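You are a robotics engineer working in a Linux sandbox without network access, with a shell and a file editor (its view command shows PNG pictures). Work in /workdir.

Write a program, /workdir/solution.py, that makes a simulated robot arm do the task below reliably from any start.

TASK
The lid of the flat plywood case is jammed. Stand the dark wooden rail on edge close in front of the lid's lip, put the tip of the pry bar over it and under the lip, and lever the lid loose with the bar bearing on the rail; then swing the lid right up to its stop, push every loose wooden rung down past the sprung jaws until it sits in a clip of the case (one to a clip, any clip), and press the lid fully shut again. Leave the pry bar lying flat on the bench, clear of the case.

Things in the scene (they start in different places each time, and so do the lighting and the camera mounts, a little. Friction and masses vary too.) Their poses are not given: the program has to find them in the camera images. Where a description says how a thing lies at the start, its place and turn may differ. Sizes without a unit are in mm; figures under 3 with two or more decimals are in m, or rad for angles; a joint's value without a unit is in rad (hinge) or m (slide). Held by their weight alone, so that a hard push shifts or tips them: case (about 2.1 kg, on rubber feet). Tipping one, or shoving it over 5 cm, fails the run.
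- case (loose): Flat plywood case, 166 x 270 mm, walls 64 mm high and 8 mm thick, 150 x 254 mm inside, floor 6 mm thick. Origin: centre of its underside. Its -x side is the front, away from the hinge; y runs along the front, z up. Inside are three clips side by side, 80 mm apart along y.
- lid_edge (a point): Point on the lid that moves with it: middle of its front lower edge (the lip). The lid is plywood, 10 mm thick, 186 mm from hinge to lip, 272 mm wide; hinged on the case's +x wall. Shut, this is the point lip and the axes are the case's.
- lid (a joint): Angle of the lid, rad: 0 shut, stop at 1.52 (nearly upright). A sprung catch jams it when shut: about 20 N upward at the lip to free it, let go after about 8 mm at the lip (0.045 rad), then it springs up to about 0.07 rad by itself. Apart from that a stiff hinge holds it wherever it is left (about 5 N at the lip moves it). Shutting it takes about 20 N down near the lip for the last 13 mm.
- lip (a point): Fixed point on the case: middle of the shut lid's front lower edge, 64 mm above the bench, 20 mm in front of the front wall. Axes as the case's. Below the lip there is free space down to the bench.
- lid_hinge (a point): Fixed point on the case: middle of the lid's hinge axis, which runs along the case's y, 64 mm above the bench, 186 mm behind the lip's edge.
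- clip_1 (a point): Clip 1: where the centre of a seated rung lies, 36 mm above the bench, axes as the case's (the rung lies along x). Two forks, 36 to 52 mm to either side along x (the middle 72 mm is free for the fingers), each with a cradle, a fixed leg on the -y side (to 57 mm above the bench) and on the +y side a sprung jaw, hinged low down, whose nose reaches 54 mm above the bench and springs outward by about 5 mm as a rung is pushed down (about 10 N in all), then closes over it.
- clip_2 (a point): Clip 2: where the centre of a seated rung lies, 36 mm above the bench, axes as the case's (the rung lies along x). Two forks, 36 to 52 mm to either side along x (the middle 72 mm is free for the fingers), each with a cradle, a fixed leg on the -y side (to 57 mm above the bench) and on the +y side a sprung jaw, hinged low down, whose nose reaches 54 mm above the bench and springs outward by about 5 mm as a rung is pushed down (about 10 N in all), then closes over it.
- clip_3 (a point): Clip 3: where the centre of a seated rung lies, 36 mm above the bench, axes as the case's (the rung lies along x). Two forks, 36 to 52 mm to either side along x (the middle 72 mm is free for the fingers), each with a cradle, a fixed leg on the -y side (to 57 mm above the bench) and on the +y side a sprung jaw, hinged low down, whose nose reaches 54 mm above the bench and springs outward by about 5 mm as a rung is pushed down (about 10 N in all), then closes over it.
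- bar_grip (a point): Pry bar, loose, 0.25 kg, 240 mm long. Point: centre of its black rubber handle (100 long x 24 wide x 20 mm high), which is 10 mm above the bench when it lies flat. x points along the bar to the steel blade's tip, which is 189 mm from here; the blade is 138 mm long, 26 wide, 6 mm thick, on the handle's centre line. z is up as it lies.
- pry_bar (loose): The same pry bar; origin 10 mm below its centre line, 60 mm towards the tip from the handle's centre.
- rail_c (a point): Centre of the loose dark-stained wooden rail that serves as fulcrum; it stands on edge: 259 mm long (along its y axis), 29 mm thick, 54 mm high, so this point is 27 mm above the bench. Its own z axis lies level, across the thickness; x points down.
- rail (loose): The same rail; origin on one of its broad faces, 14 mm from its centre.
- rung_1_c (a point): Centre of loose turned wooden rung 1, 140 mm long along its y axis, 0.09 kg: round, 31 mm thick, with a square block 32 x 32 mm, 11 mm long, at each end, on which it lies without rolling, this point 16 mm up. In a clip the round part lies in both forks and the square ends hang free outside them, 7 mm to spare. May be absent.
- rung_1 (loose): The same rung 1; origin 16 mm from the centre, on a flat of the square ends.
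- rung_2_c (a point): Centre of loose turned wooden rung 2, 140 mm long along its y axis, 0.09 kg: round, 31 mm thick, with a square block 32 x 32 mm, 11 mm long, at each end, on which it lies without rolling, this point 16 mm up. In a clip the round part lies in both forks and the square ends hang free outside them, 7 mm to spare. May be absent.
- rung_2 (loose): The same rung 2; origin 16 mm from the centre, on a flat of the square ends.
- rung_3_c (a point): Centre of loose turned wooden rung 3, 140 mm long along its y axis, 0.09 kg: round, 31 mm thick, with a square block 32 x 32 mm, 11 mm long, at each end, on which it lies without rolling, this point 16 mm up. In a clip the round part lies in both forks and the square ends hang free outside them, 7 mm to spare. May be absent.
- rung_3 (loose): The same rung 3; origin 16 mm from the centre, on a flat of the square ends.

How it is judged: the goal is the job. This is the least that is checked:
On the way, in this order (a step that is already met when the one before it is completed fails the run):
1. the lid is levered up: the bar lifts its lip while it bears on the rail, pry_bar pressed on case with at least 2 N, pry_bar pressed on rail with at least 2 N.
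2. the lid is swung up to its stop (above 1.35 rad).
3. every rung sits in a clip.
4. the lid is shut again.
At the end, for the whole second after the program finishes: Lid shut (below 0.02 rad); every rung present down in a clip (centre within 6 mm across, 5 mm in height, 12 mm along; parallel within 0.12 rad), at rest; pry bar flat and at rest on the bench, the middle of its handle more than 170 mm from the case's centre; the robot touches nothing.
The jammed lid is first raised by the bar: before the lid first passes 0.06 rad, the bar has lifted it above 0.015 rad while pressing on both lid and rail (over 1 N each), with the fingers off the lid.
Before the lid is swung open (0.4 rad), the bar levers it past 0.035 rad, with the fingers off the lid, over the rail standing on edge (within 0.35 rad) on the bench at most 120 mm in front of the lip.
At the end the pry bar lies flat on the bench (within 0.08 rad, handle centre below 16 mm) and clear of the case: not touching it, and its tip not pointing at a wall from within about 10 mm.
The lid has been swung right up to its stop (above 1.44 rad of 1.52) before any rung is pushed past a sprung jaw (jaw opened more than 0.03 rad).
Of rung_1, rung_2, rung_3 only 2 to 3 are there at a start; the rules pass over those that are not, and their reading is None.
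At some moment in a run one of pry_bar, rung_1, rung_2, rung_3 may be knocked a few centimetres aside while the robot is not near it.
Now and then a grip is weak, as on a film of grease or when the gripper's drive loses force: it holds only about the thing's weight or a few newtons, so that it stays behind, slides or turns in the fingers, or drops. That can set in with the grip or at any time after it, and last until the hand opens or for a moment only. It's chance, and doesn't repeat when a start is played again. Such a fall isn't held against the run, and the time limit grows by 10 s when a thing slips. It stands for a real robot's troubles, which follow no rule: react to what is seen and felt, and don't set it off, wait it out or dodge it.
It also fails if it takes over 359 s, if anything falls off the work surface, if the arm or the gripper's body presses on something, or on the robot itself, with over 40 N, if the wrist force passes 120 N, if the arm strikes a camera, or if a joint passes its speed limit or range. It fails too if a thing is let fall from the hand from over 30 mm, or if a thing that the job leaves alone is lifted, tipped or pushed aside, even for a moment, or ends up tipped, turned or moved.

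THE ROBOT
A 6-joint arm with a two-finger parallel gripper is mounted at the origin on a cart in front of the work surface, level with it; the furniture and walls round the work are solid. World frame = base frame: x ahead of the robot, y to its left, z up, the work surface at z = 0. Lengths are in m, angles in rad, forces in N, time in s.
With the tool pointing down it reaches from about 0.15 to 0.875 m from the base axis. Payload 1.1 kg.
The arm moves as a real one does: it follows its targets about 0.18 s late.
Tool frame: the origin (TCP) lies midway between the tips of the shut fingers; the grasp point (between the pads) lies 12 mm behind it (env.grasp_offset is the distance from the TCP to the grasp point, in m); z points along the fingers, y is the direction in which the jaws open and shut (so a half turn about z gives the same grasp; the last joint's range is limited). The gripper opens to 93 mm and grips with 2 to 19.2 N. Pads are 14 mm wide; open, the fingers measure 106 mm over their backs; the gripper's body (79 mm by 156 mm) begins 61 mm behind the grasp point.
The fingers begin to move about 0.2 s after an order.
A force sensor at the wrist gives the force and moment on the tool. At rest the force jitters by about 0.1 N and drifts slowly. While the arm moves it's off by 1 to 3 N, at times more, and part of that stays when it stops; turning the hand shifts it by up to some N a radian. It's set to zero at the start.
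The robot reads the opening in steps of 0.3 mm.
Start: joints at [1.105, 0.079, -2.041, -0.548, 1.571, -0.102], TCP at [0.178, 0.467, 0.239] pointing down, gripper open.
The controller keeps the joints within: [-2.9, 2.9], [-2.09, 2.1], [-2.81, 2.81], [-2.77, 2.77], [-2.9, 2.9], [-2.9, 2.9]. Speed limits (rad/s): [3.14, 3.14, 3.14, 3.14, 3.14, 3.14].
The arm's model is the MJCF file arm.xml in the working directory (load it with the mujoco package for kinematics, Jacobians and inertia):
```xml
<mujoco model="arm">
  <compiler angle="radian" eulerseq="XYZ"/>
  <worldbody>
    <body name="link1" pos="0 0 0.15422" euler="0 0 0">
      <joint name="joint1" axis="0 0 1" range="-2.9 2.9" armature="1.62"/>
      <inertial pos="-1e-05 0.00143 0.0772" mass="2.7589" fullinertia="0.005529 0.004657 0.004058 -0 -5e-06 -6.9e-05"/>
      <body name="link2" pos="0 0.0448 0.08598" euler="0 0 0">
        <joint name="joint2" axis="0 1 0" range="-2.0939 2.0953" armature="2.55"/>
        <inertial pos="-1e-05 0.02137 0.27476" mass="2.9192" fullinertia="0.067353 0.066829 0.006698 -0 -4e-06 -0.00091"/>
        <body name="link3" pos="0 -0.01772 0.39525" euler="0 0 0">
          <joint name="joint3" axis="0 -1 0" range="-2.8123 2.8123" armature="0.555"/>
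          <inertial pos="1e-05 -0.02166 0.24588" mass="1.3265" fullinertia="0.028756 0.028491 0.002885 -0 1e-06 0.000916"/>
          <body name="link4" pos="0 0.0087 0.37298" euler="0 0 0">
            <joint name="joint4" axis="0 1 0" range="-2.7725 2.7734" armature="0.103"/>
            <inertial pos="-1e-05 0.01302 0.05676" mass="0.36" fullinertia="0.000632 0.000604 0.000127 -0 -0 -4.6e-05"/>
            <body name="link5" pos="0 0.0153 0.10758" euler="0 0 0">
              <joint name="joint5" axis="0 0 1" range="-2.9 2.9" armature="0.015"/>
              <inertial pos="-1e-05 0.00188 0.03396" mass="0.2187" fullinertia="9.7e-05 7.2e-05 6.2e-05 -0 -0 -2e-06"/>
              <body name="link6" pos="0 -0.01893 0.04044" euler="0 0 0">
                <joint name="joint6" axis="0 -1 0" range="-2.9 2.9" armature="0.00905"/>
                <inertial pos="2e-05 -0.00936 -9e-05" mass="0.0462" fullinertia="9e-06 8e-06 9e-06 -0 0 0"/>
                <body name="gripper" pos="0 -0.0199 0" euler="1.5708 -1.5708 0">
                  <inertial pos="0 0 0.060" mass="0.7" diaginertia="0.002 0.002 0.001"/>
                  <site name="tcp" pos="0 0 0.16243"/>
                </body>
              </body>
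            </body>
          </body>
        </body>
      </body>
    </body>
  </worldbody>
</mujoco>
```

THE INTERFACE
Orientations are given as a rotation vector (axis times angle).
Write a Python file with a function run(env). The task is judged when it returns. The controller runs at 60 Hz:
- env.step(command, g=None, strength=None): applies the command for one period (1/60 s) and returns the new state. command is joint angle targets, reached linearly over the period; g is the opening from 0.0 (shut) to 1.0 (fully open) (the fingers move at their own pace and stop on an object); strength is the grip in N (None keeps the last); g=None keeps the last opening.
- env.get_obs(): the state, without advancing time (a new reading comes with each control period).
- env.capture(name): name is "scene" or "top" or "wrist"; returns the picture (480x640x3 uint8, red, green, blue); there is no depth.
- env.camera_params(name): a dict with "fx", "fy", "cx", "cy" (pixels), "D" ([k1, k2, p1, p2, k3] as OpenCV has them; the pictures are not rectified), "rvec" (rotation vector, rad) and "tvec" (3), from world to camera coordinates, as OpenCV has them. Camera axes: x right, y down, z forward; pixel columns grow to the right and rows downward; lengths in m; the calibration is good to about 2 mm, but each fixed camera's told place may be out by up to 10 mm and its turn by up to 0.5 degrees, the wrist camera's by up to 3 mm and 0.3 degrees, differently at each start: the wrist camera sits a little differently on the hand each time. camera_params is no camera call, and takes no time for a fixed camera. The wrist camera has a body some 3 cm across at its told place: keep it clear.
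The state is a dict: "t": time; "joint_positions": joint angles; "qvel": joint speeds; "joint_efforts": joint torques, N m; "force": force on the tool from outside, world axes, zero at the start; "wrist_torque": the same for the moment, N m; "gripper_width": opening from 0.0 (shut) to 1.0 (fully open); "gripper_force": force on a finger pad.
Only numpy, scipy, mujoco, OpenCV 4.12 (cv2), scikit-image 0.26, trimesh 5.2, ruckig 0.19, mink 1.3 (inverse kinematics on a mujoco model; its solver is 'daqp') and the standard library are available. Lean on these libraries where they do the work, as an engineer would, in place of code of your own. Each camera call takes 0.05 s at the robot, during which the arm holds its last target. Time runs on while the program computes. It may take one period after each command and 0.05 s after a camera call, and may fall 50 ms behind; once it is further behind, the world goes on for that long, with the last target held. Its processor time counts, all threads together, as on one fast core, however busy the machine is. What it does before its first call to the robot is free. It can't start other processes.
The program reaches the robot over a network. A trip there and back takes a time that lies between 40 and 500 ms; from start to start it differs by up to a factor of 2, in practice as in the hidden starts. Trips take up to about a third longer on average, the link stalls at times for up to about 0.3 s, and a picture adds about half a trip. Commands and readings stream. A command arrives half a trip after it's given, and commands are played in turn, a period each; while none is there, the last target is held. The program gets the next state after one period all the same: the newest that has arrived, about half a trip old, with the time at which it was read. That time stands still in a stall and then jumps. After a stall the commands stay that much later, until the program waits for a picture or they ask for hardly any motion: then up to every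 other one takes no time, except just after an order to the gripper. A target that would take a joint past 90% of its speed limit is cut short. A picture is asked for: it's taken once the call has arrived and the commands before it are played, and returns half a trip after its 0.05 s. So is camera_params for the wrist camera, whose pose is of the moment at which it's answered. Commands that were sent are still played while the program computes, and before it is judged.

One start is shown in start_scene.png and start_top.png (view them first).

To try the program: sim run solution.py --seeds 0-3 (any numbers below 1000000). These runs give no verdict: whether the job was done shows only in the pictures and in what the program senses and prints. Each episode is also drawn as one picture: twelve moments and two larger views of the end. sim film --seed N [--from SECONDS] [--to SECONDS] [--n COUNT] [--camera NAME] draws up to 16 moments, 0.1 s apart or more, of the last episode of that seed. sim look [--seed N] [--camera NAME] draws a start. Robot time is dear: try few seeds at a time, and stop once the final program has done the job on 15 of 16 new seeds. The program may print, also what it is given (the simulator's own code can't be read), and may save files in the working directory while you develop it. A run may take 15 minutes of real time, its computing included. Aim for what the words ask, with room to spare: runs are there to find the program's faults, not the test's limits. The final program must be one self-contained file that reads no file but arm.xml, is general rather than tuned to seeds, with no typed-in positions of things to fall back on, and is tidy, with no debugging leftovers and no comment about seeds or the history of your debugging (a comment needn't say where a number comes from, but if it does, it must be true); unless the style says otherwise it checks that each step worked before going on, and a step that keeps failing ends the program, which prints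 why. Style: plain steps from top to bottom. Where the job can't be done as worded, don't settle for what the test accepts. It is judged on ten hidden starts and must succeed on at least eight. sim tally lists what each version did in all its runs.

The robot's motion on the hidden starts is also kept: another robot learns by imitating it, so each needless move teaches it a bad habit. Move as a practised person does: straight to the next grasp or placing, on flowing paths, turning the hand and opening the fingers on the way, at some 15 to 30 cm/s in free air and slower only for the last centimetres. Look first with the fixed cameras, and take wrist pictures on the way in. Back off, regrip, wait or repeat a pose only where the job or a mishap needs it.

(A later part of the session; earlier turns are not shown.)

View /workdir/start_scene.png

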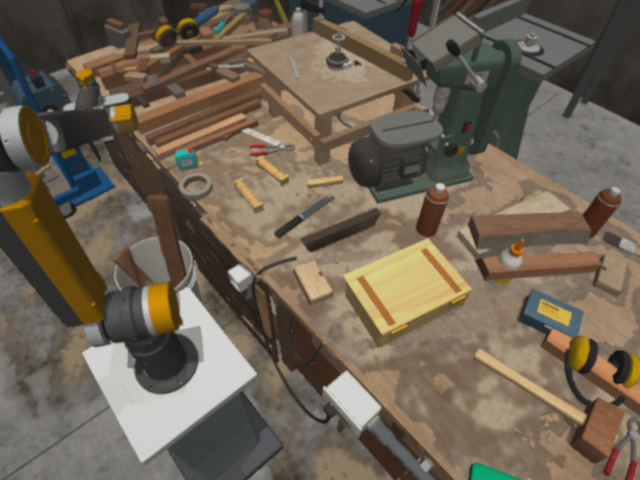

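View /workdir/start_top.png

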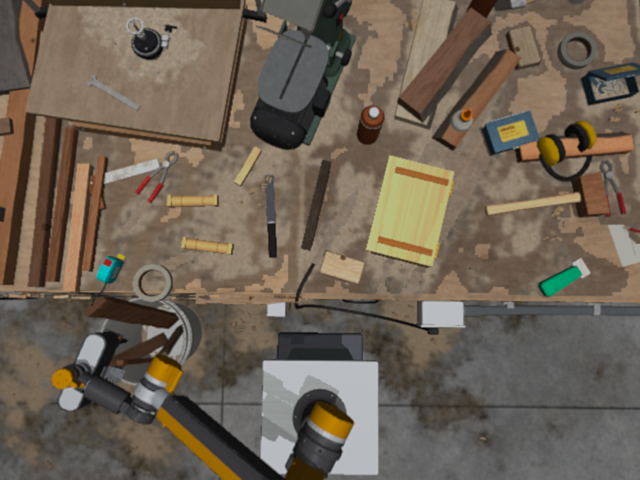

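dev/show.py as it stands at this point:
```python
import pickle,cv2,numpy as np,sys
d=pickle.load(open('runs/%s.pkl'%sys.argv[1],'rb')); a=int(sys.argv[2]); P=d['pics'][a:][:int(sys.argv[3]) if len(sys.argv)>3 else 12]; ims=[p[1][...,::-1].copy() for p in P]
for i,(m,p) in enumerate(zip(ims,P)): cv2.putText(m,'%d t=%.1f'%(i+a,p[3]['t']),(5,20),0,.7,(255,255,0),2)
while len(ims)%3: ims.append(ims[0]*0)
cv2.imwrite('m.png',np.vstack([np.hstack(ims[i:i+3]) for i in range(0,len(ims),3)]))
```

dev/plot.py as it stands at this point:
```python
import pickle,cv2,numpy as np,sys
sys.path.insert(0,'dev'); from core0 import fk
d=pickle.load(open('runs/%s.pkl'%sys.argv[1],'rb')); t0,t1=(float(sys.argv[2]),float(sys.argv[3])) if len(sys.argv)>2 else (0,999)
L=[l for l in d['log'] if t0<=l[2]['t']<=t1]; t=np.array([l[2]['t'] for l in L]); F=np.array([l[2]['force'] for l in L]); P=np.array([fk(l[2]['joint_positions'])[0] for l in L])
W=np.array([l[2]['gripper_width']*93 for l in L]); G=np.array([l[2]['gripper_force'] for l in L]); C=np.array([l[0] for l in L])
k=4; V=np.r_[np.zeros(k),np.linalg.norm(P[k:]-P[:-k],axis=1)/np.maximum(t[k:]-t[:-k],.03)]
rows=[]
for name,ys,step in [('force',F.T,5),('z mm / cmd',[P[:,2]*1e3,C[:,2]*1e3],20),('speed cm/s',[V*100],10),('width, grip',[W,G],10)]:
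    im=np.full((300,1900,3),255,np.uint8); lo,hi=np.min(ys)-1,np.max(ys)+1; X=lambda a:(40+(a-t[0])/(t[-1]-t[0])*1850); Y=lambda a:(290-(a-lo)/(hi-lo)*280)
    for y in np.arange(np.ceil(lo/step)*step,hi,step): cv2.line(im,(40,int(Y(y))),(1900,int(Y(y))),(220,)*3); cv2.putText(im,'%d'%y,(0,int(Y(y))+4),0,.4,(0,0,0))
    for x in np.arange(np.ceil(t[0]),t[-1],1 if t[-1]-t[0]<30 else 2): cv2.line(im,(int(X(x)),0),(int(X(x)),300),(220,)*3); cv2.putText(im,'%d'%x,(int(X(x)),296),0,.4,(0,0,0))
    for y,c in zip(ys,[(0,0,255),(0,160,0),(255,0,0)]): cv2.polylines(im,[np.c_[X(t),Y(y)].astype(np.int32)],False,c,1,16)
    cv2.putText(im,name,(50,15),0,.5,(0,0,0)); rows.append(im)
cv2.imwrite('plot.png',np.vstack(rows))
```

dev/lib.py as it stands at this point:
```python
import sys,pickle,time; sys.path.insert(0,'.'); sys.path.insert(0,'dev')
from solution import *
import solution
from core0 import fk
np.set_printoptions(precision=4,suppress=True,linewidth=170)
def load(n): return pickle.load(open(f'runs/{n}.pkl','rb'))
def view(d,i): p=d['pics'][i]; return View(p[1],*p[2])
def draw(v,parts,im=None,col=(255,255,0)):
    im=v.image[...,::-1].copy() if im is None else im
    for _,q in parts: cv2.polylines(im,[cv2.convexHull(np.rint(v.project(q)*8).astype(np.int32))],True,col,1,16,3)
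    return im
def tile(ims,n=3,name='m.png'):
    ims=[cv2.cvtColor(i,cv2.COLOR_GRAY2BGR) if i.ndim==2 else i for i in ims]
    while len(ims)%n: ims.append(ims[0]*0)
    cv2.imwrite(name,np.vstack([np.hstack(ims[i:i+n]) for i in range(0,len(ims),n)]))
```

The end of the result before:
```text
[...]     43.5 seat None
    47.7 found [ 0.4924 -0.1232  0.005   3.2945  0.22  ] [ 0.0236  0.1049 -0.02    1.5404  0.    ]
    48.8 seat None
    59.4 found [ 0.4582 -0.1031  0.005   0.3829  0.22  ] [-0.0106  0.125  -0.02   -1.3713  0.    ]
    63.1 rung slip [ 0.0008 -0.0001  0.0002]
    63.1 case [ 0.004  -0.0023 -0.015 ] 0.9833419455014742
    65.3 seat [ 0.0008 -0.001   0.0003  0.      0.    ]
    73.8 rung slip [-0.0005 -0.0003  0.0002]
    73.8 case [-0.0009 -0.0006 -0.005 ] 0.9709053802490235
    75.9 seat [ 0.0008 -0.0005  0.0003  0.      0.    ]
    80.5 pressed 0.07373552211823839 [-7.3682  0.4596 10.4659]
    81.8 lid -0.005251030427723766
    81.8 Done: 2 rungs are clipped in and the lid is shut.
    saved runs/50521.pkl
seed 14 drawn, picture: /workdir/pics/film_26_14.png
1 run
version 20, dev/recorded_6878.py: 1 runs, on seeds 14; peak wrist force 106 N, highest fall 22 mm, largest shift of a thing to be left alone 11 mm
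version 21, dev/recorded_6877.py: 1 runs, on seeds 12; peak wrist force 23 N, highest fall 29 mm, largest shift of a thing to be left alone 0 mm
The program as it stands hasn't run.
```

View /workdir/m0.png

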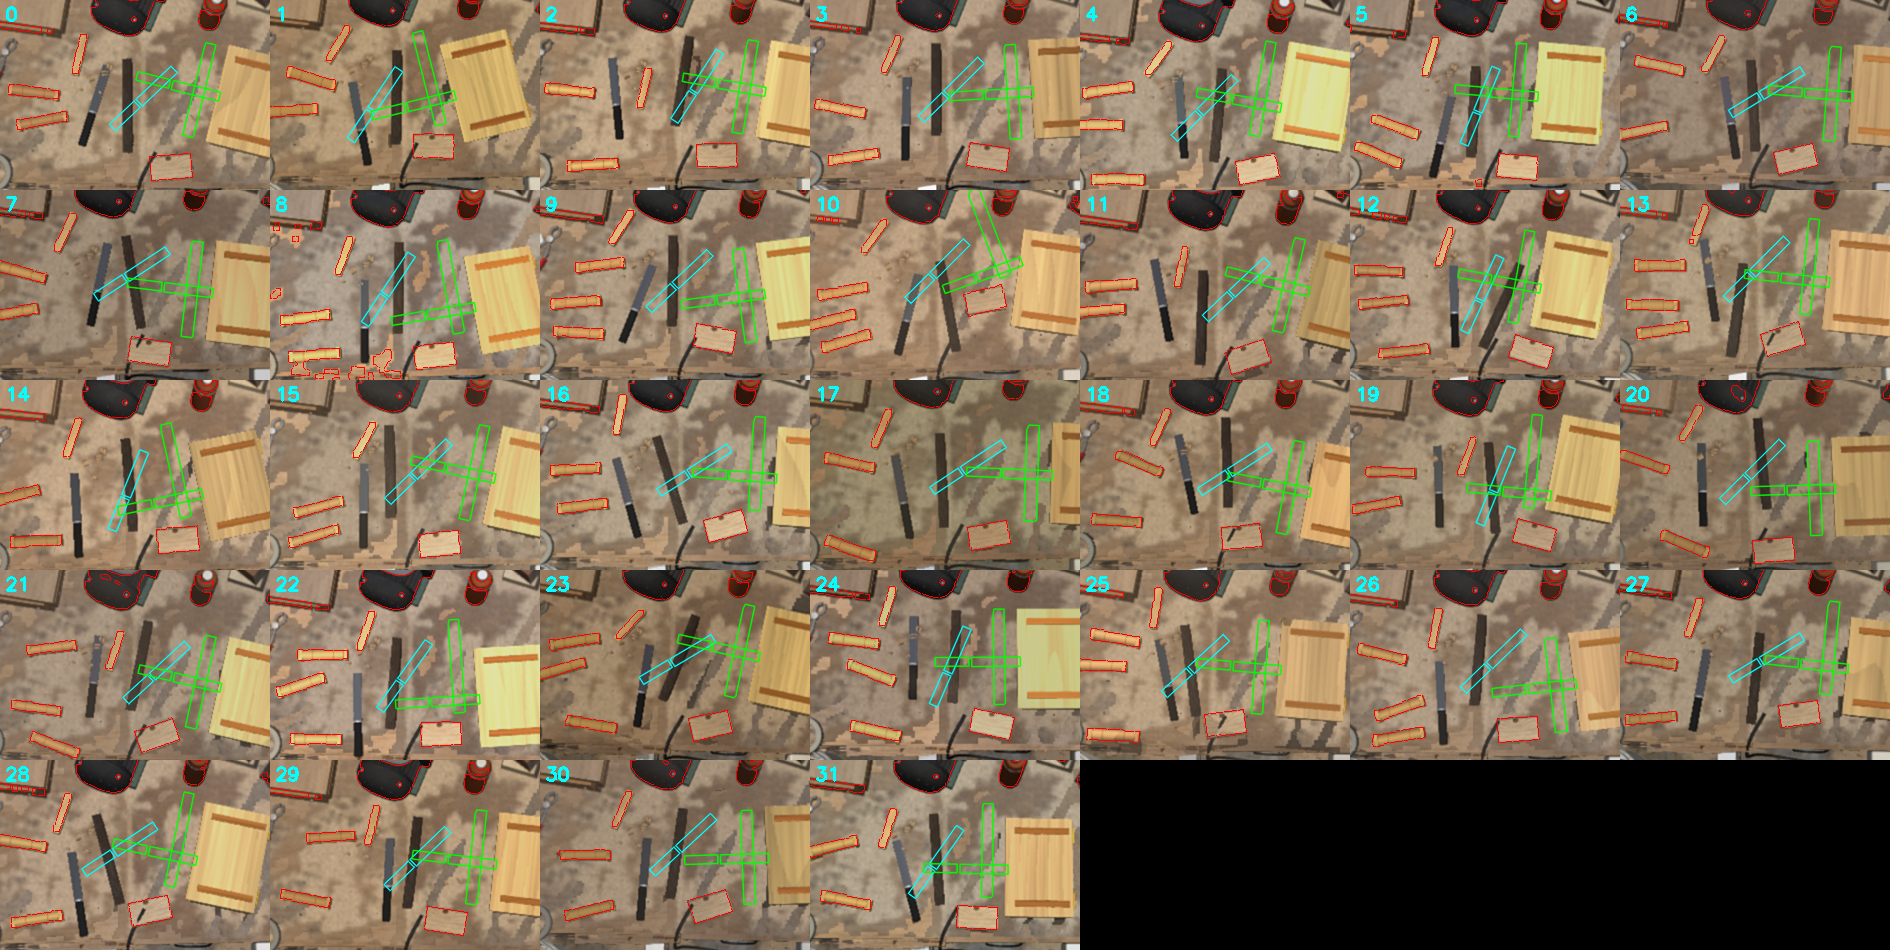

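```bash
cd /workdir && python dev/show.py 50521 10 15; python dev/plot.py 50521 30 64
```

View /workdir/m.png

View /workdir/plot.png

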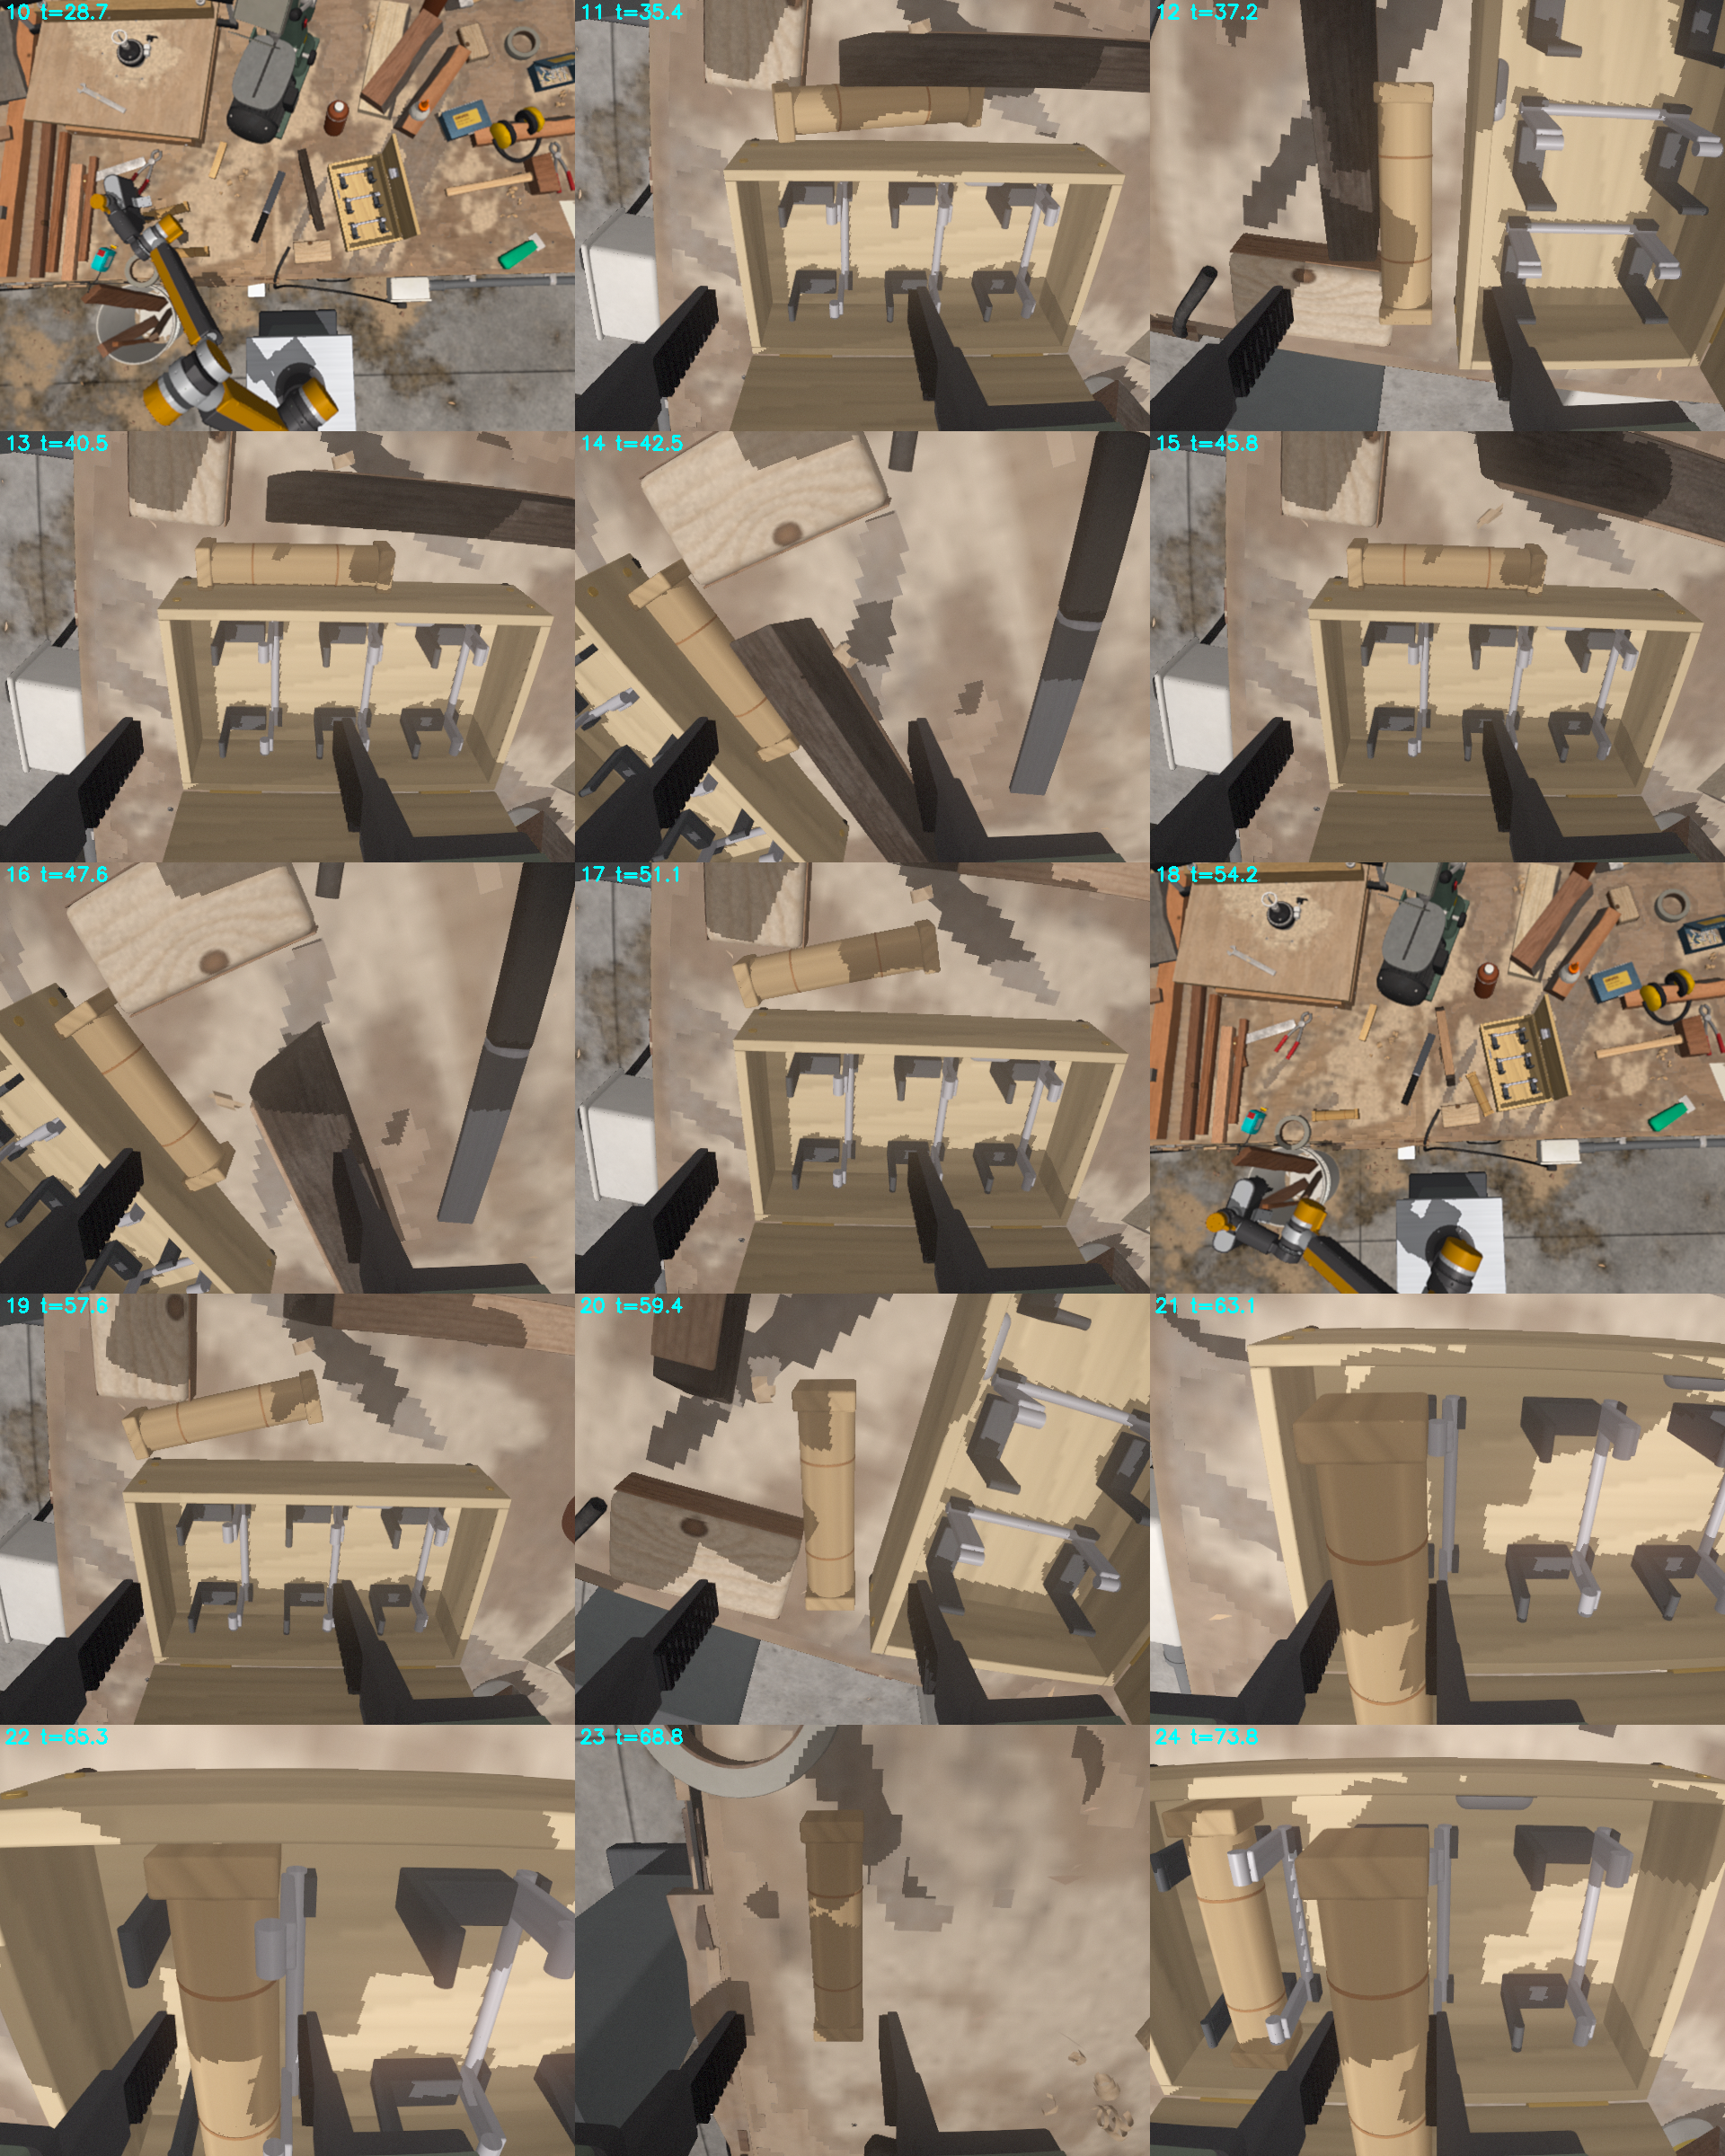

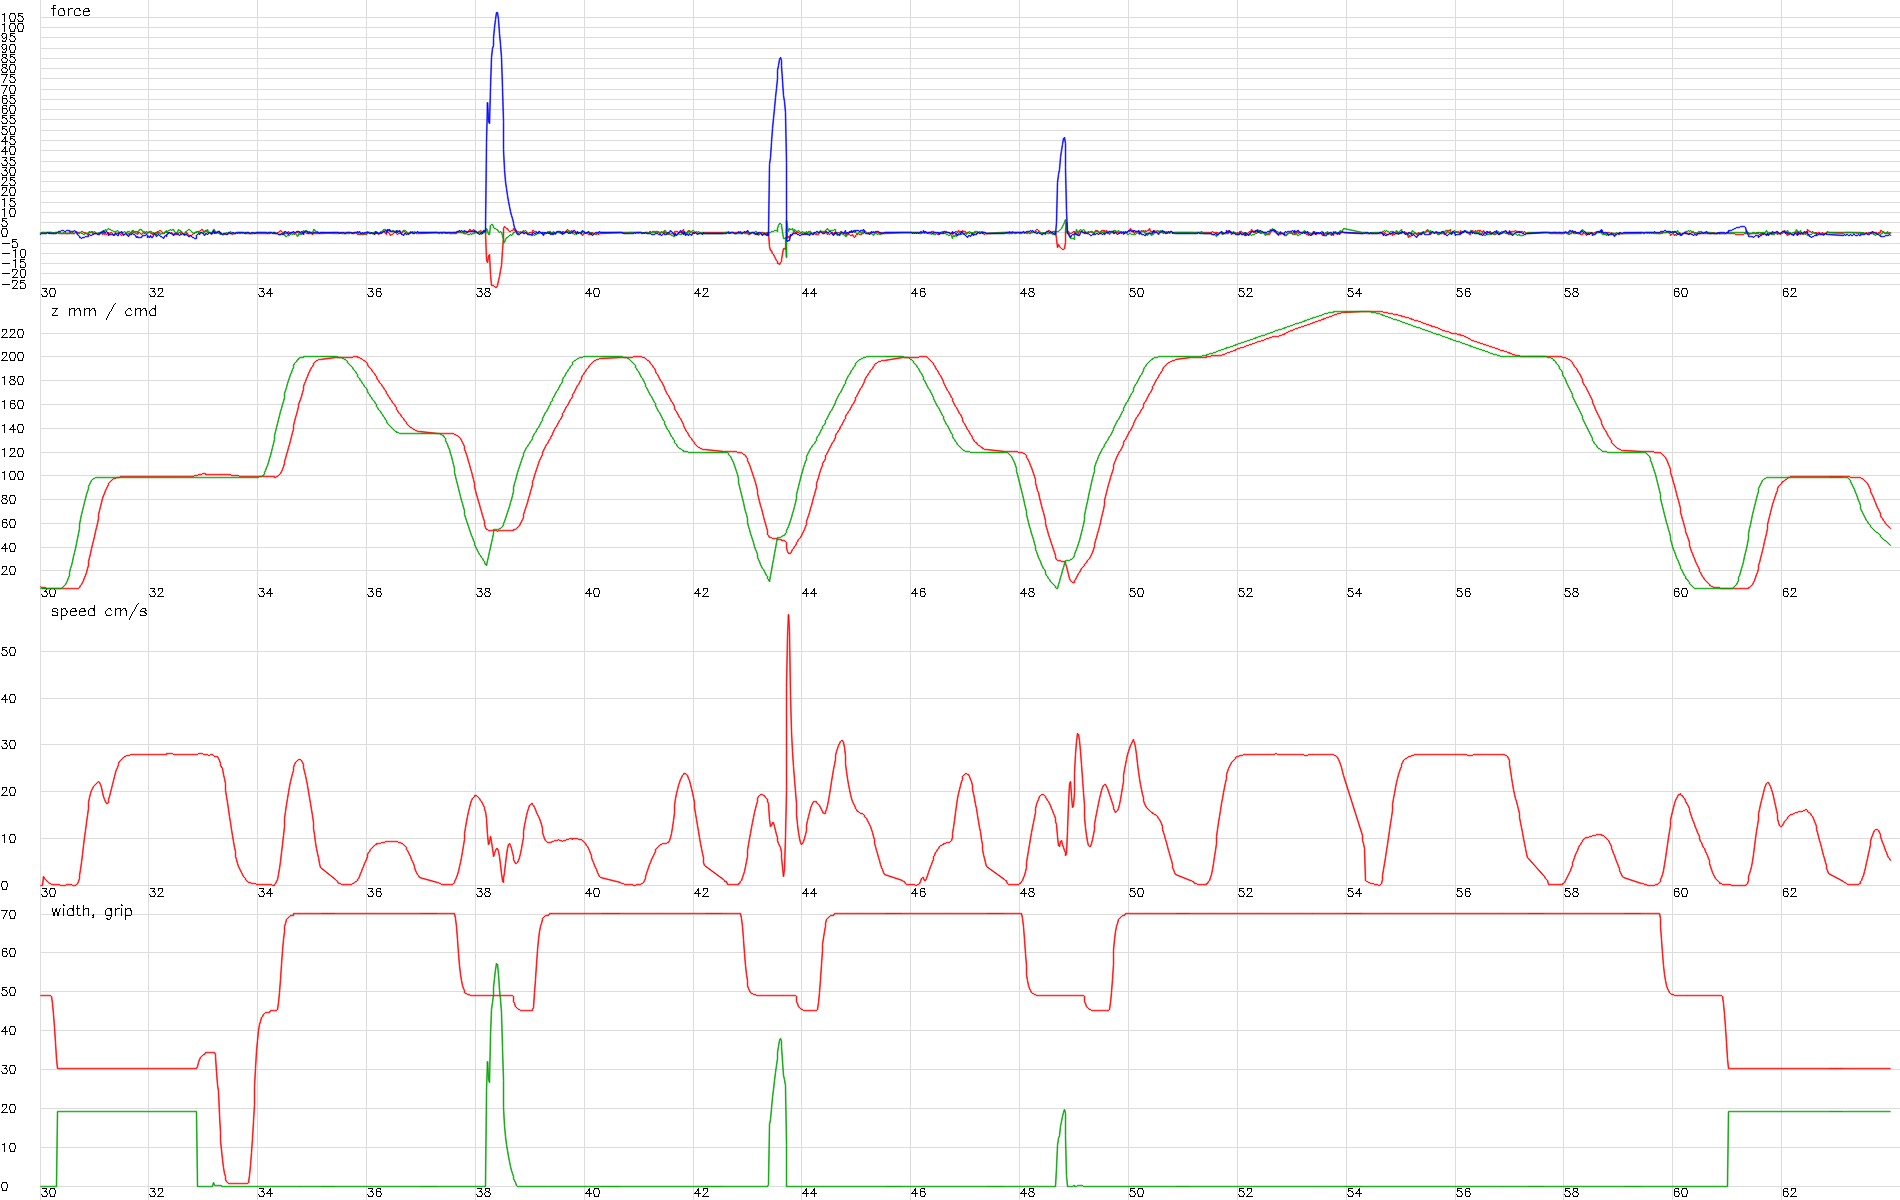

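```bash
cd /workdir && python - <<'E'
import sys; sys.path.insert(0,'dev')
from lib import *
d=load(50521); L=d['log']
for t in (0,14,28.7,37.2,42.5,47.6):
    l=min(L,key=lambda l:abs(l[2]['t']-t)); print(t,l[0],l[1])
for n in (50521,47487,43558,32128):
    Q=np.array([l[1] for l in load(n)['log']]); print(Q.min(0),Q.max(0))
E
```

```text
0 [0.1778 0.4671 0.2381 1.207  0.    ] [ 1.1047  0.0789 -2.0416 -0.5497  1.5708 -0.1023]
14 [ 0.4948  0.0653  0.082  -1.3948  0.    ] [ 0.0287  0.4074 -2.1939 -1.0305  1.5708  1.4235]
28.7 [0.5292 0.4143 0.12   1.816  0.22  ] [ 0.6484  0.6611 -1.5501 -0.5528  1.3687 -1.1588]
37.2 [ 0.5032 -0.096   0.1353  0.1925  0.22  ] [-0.2514  0.3376 -1.9753 -0.5428  1.4769 -0.4345]
42.5 [ 0.4756 -0.1264  0.12    3.3059  0.22  ] [-0.096   0.3215 -2.3195 -1.2534  1.3983 -2.9   ]
47.6 [ 0.4762 -0.127   0.12    3.2956  0.22  ] [-0.1005  0.3231 -2.3173 -1.2537  1.4003 -2.9   ]
[-0.5881 -0.2344 -2.3739 -1.746   0.6801 -2.9   ] [ 1.1047  0.8513 -1.5501 -0.3053  1.6684  1.4405]
[-0.3795 -0.0902 -2.2702 -1.2701  0.6765 -1.8142] [ 1.1047  0.9105 -1.3635 -0.2922  1.6698  1.8281]
[-0.5533  0.004  -2.4197 -1.7885  0.6742 -2.3409] [ 1.1047  0.9527 -1.5357 -0.4126  1.6692  1.6184]
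[-0.6681 -0.0606 -2.3182 -1.2974  0.6666 -2.0592] [ 1.1047  0.8708 -1.5149 -0.33    1.6604  1.1744]
```

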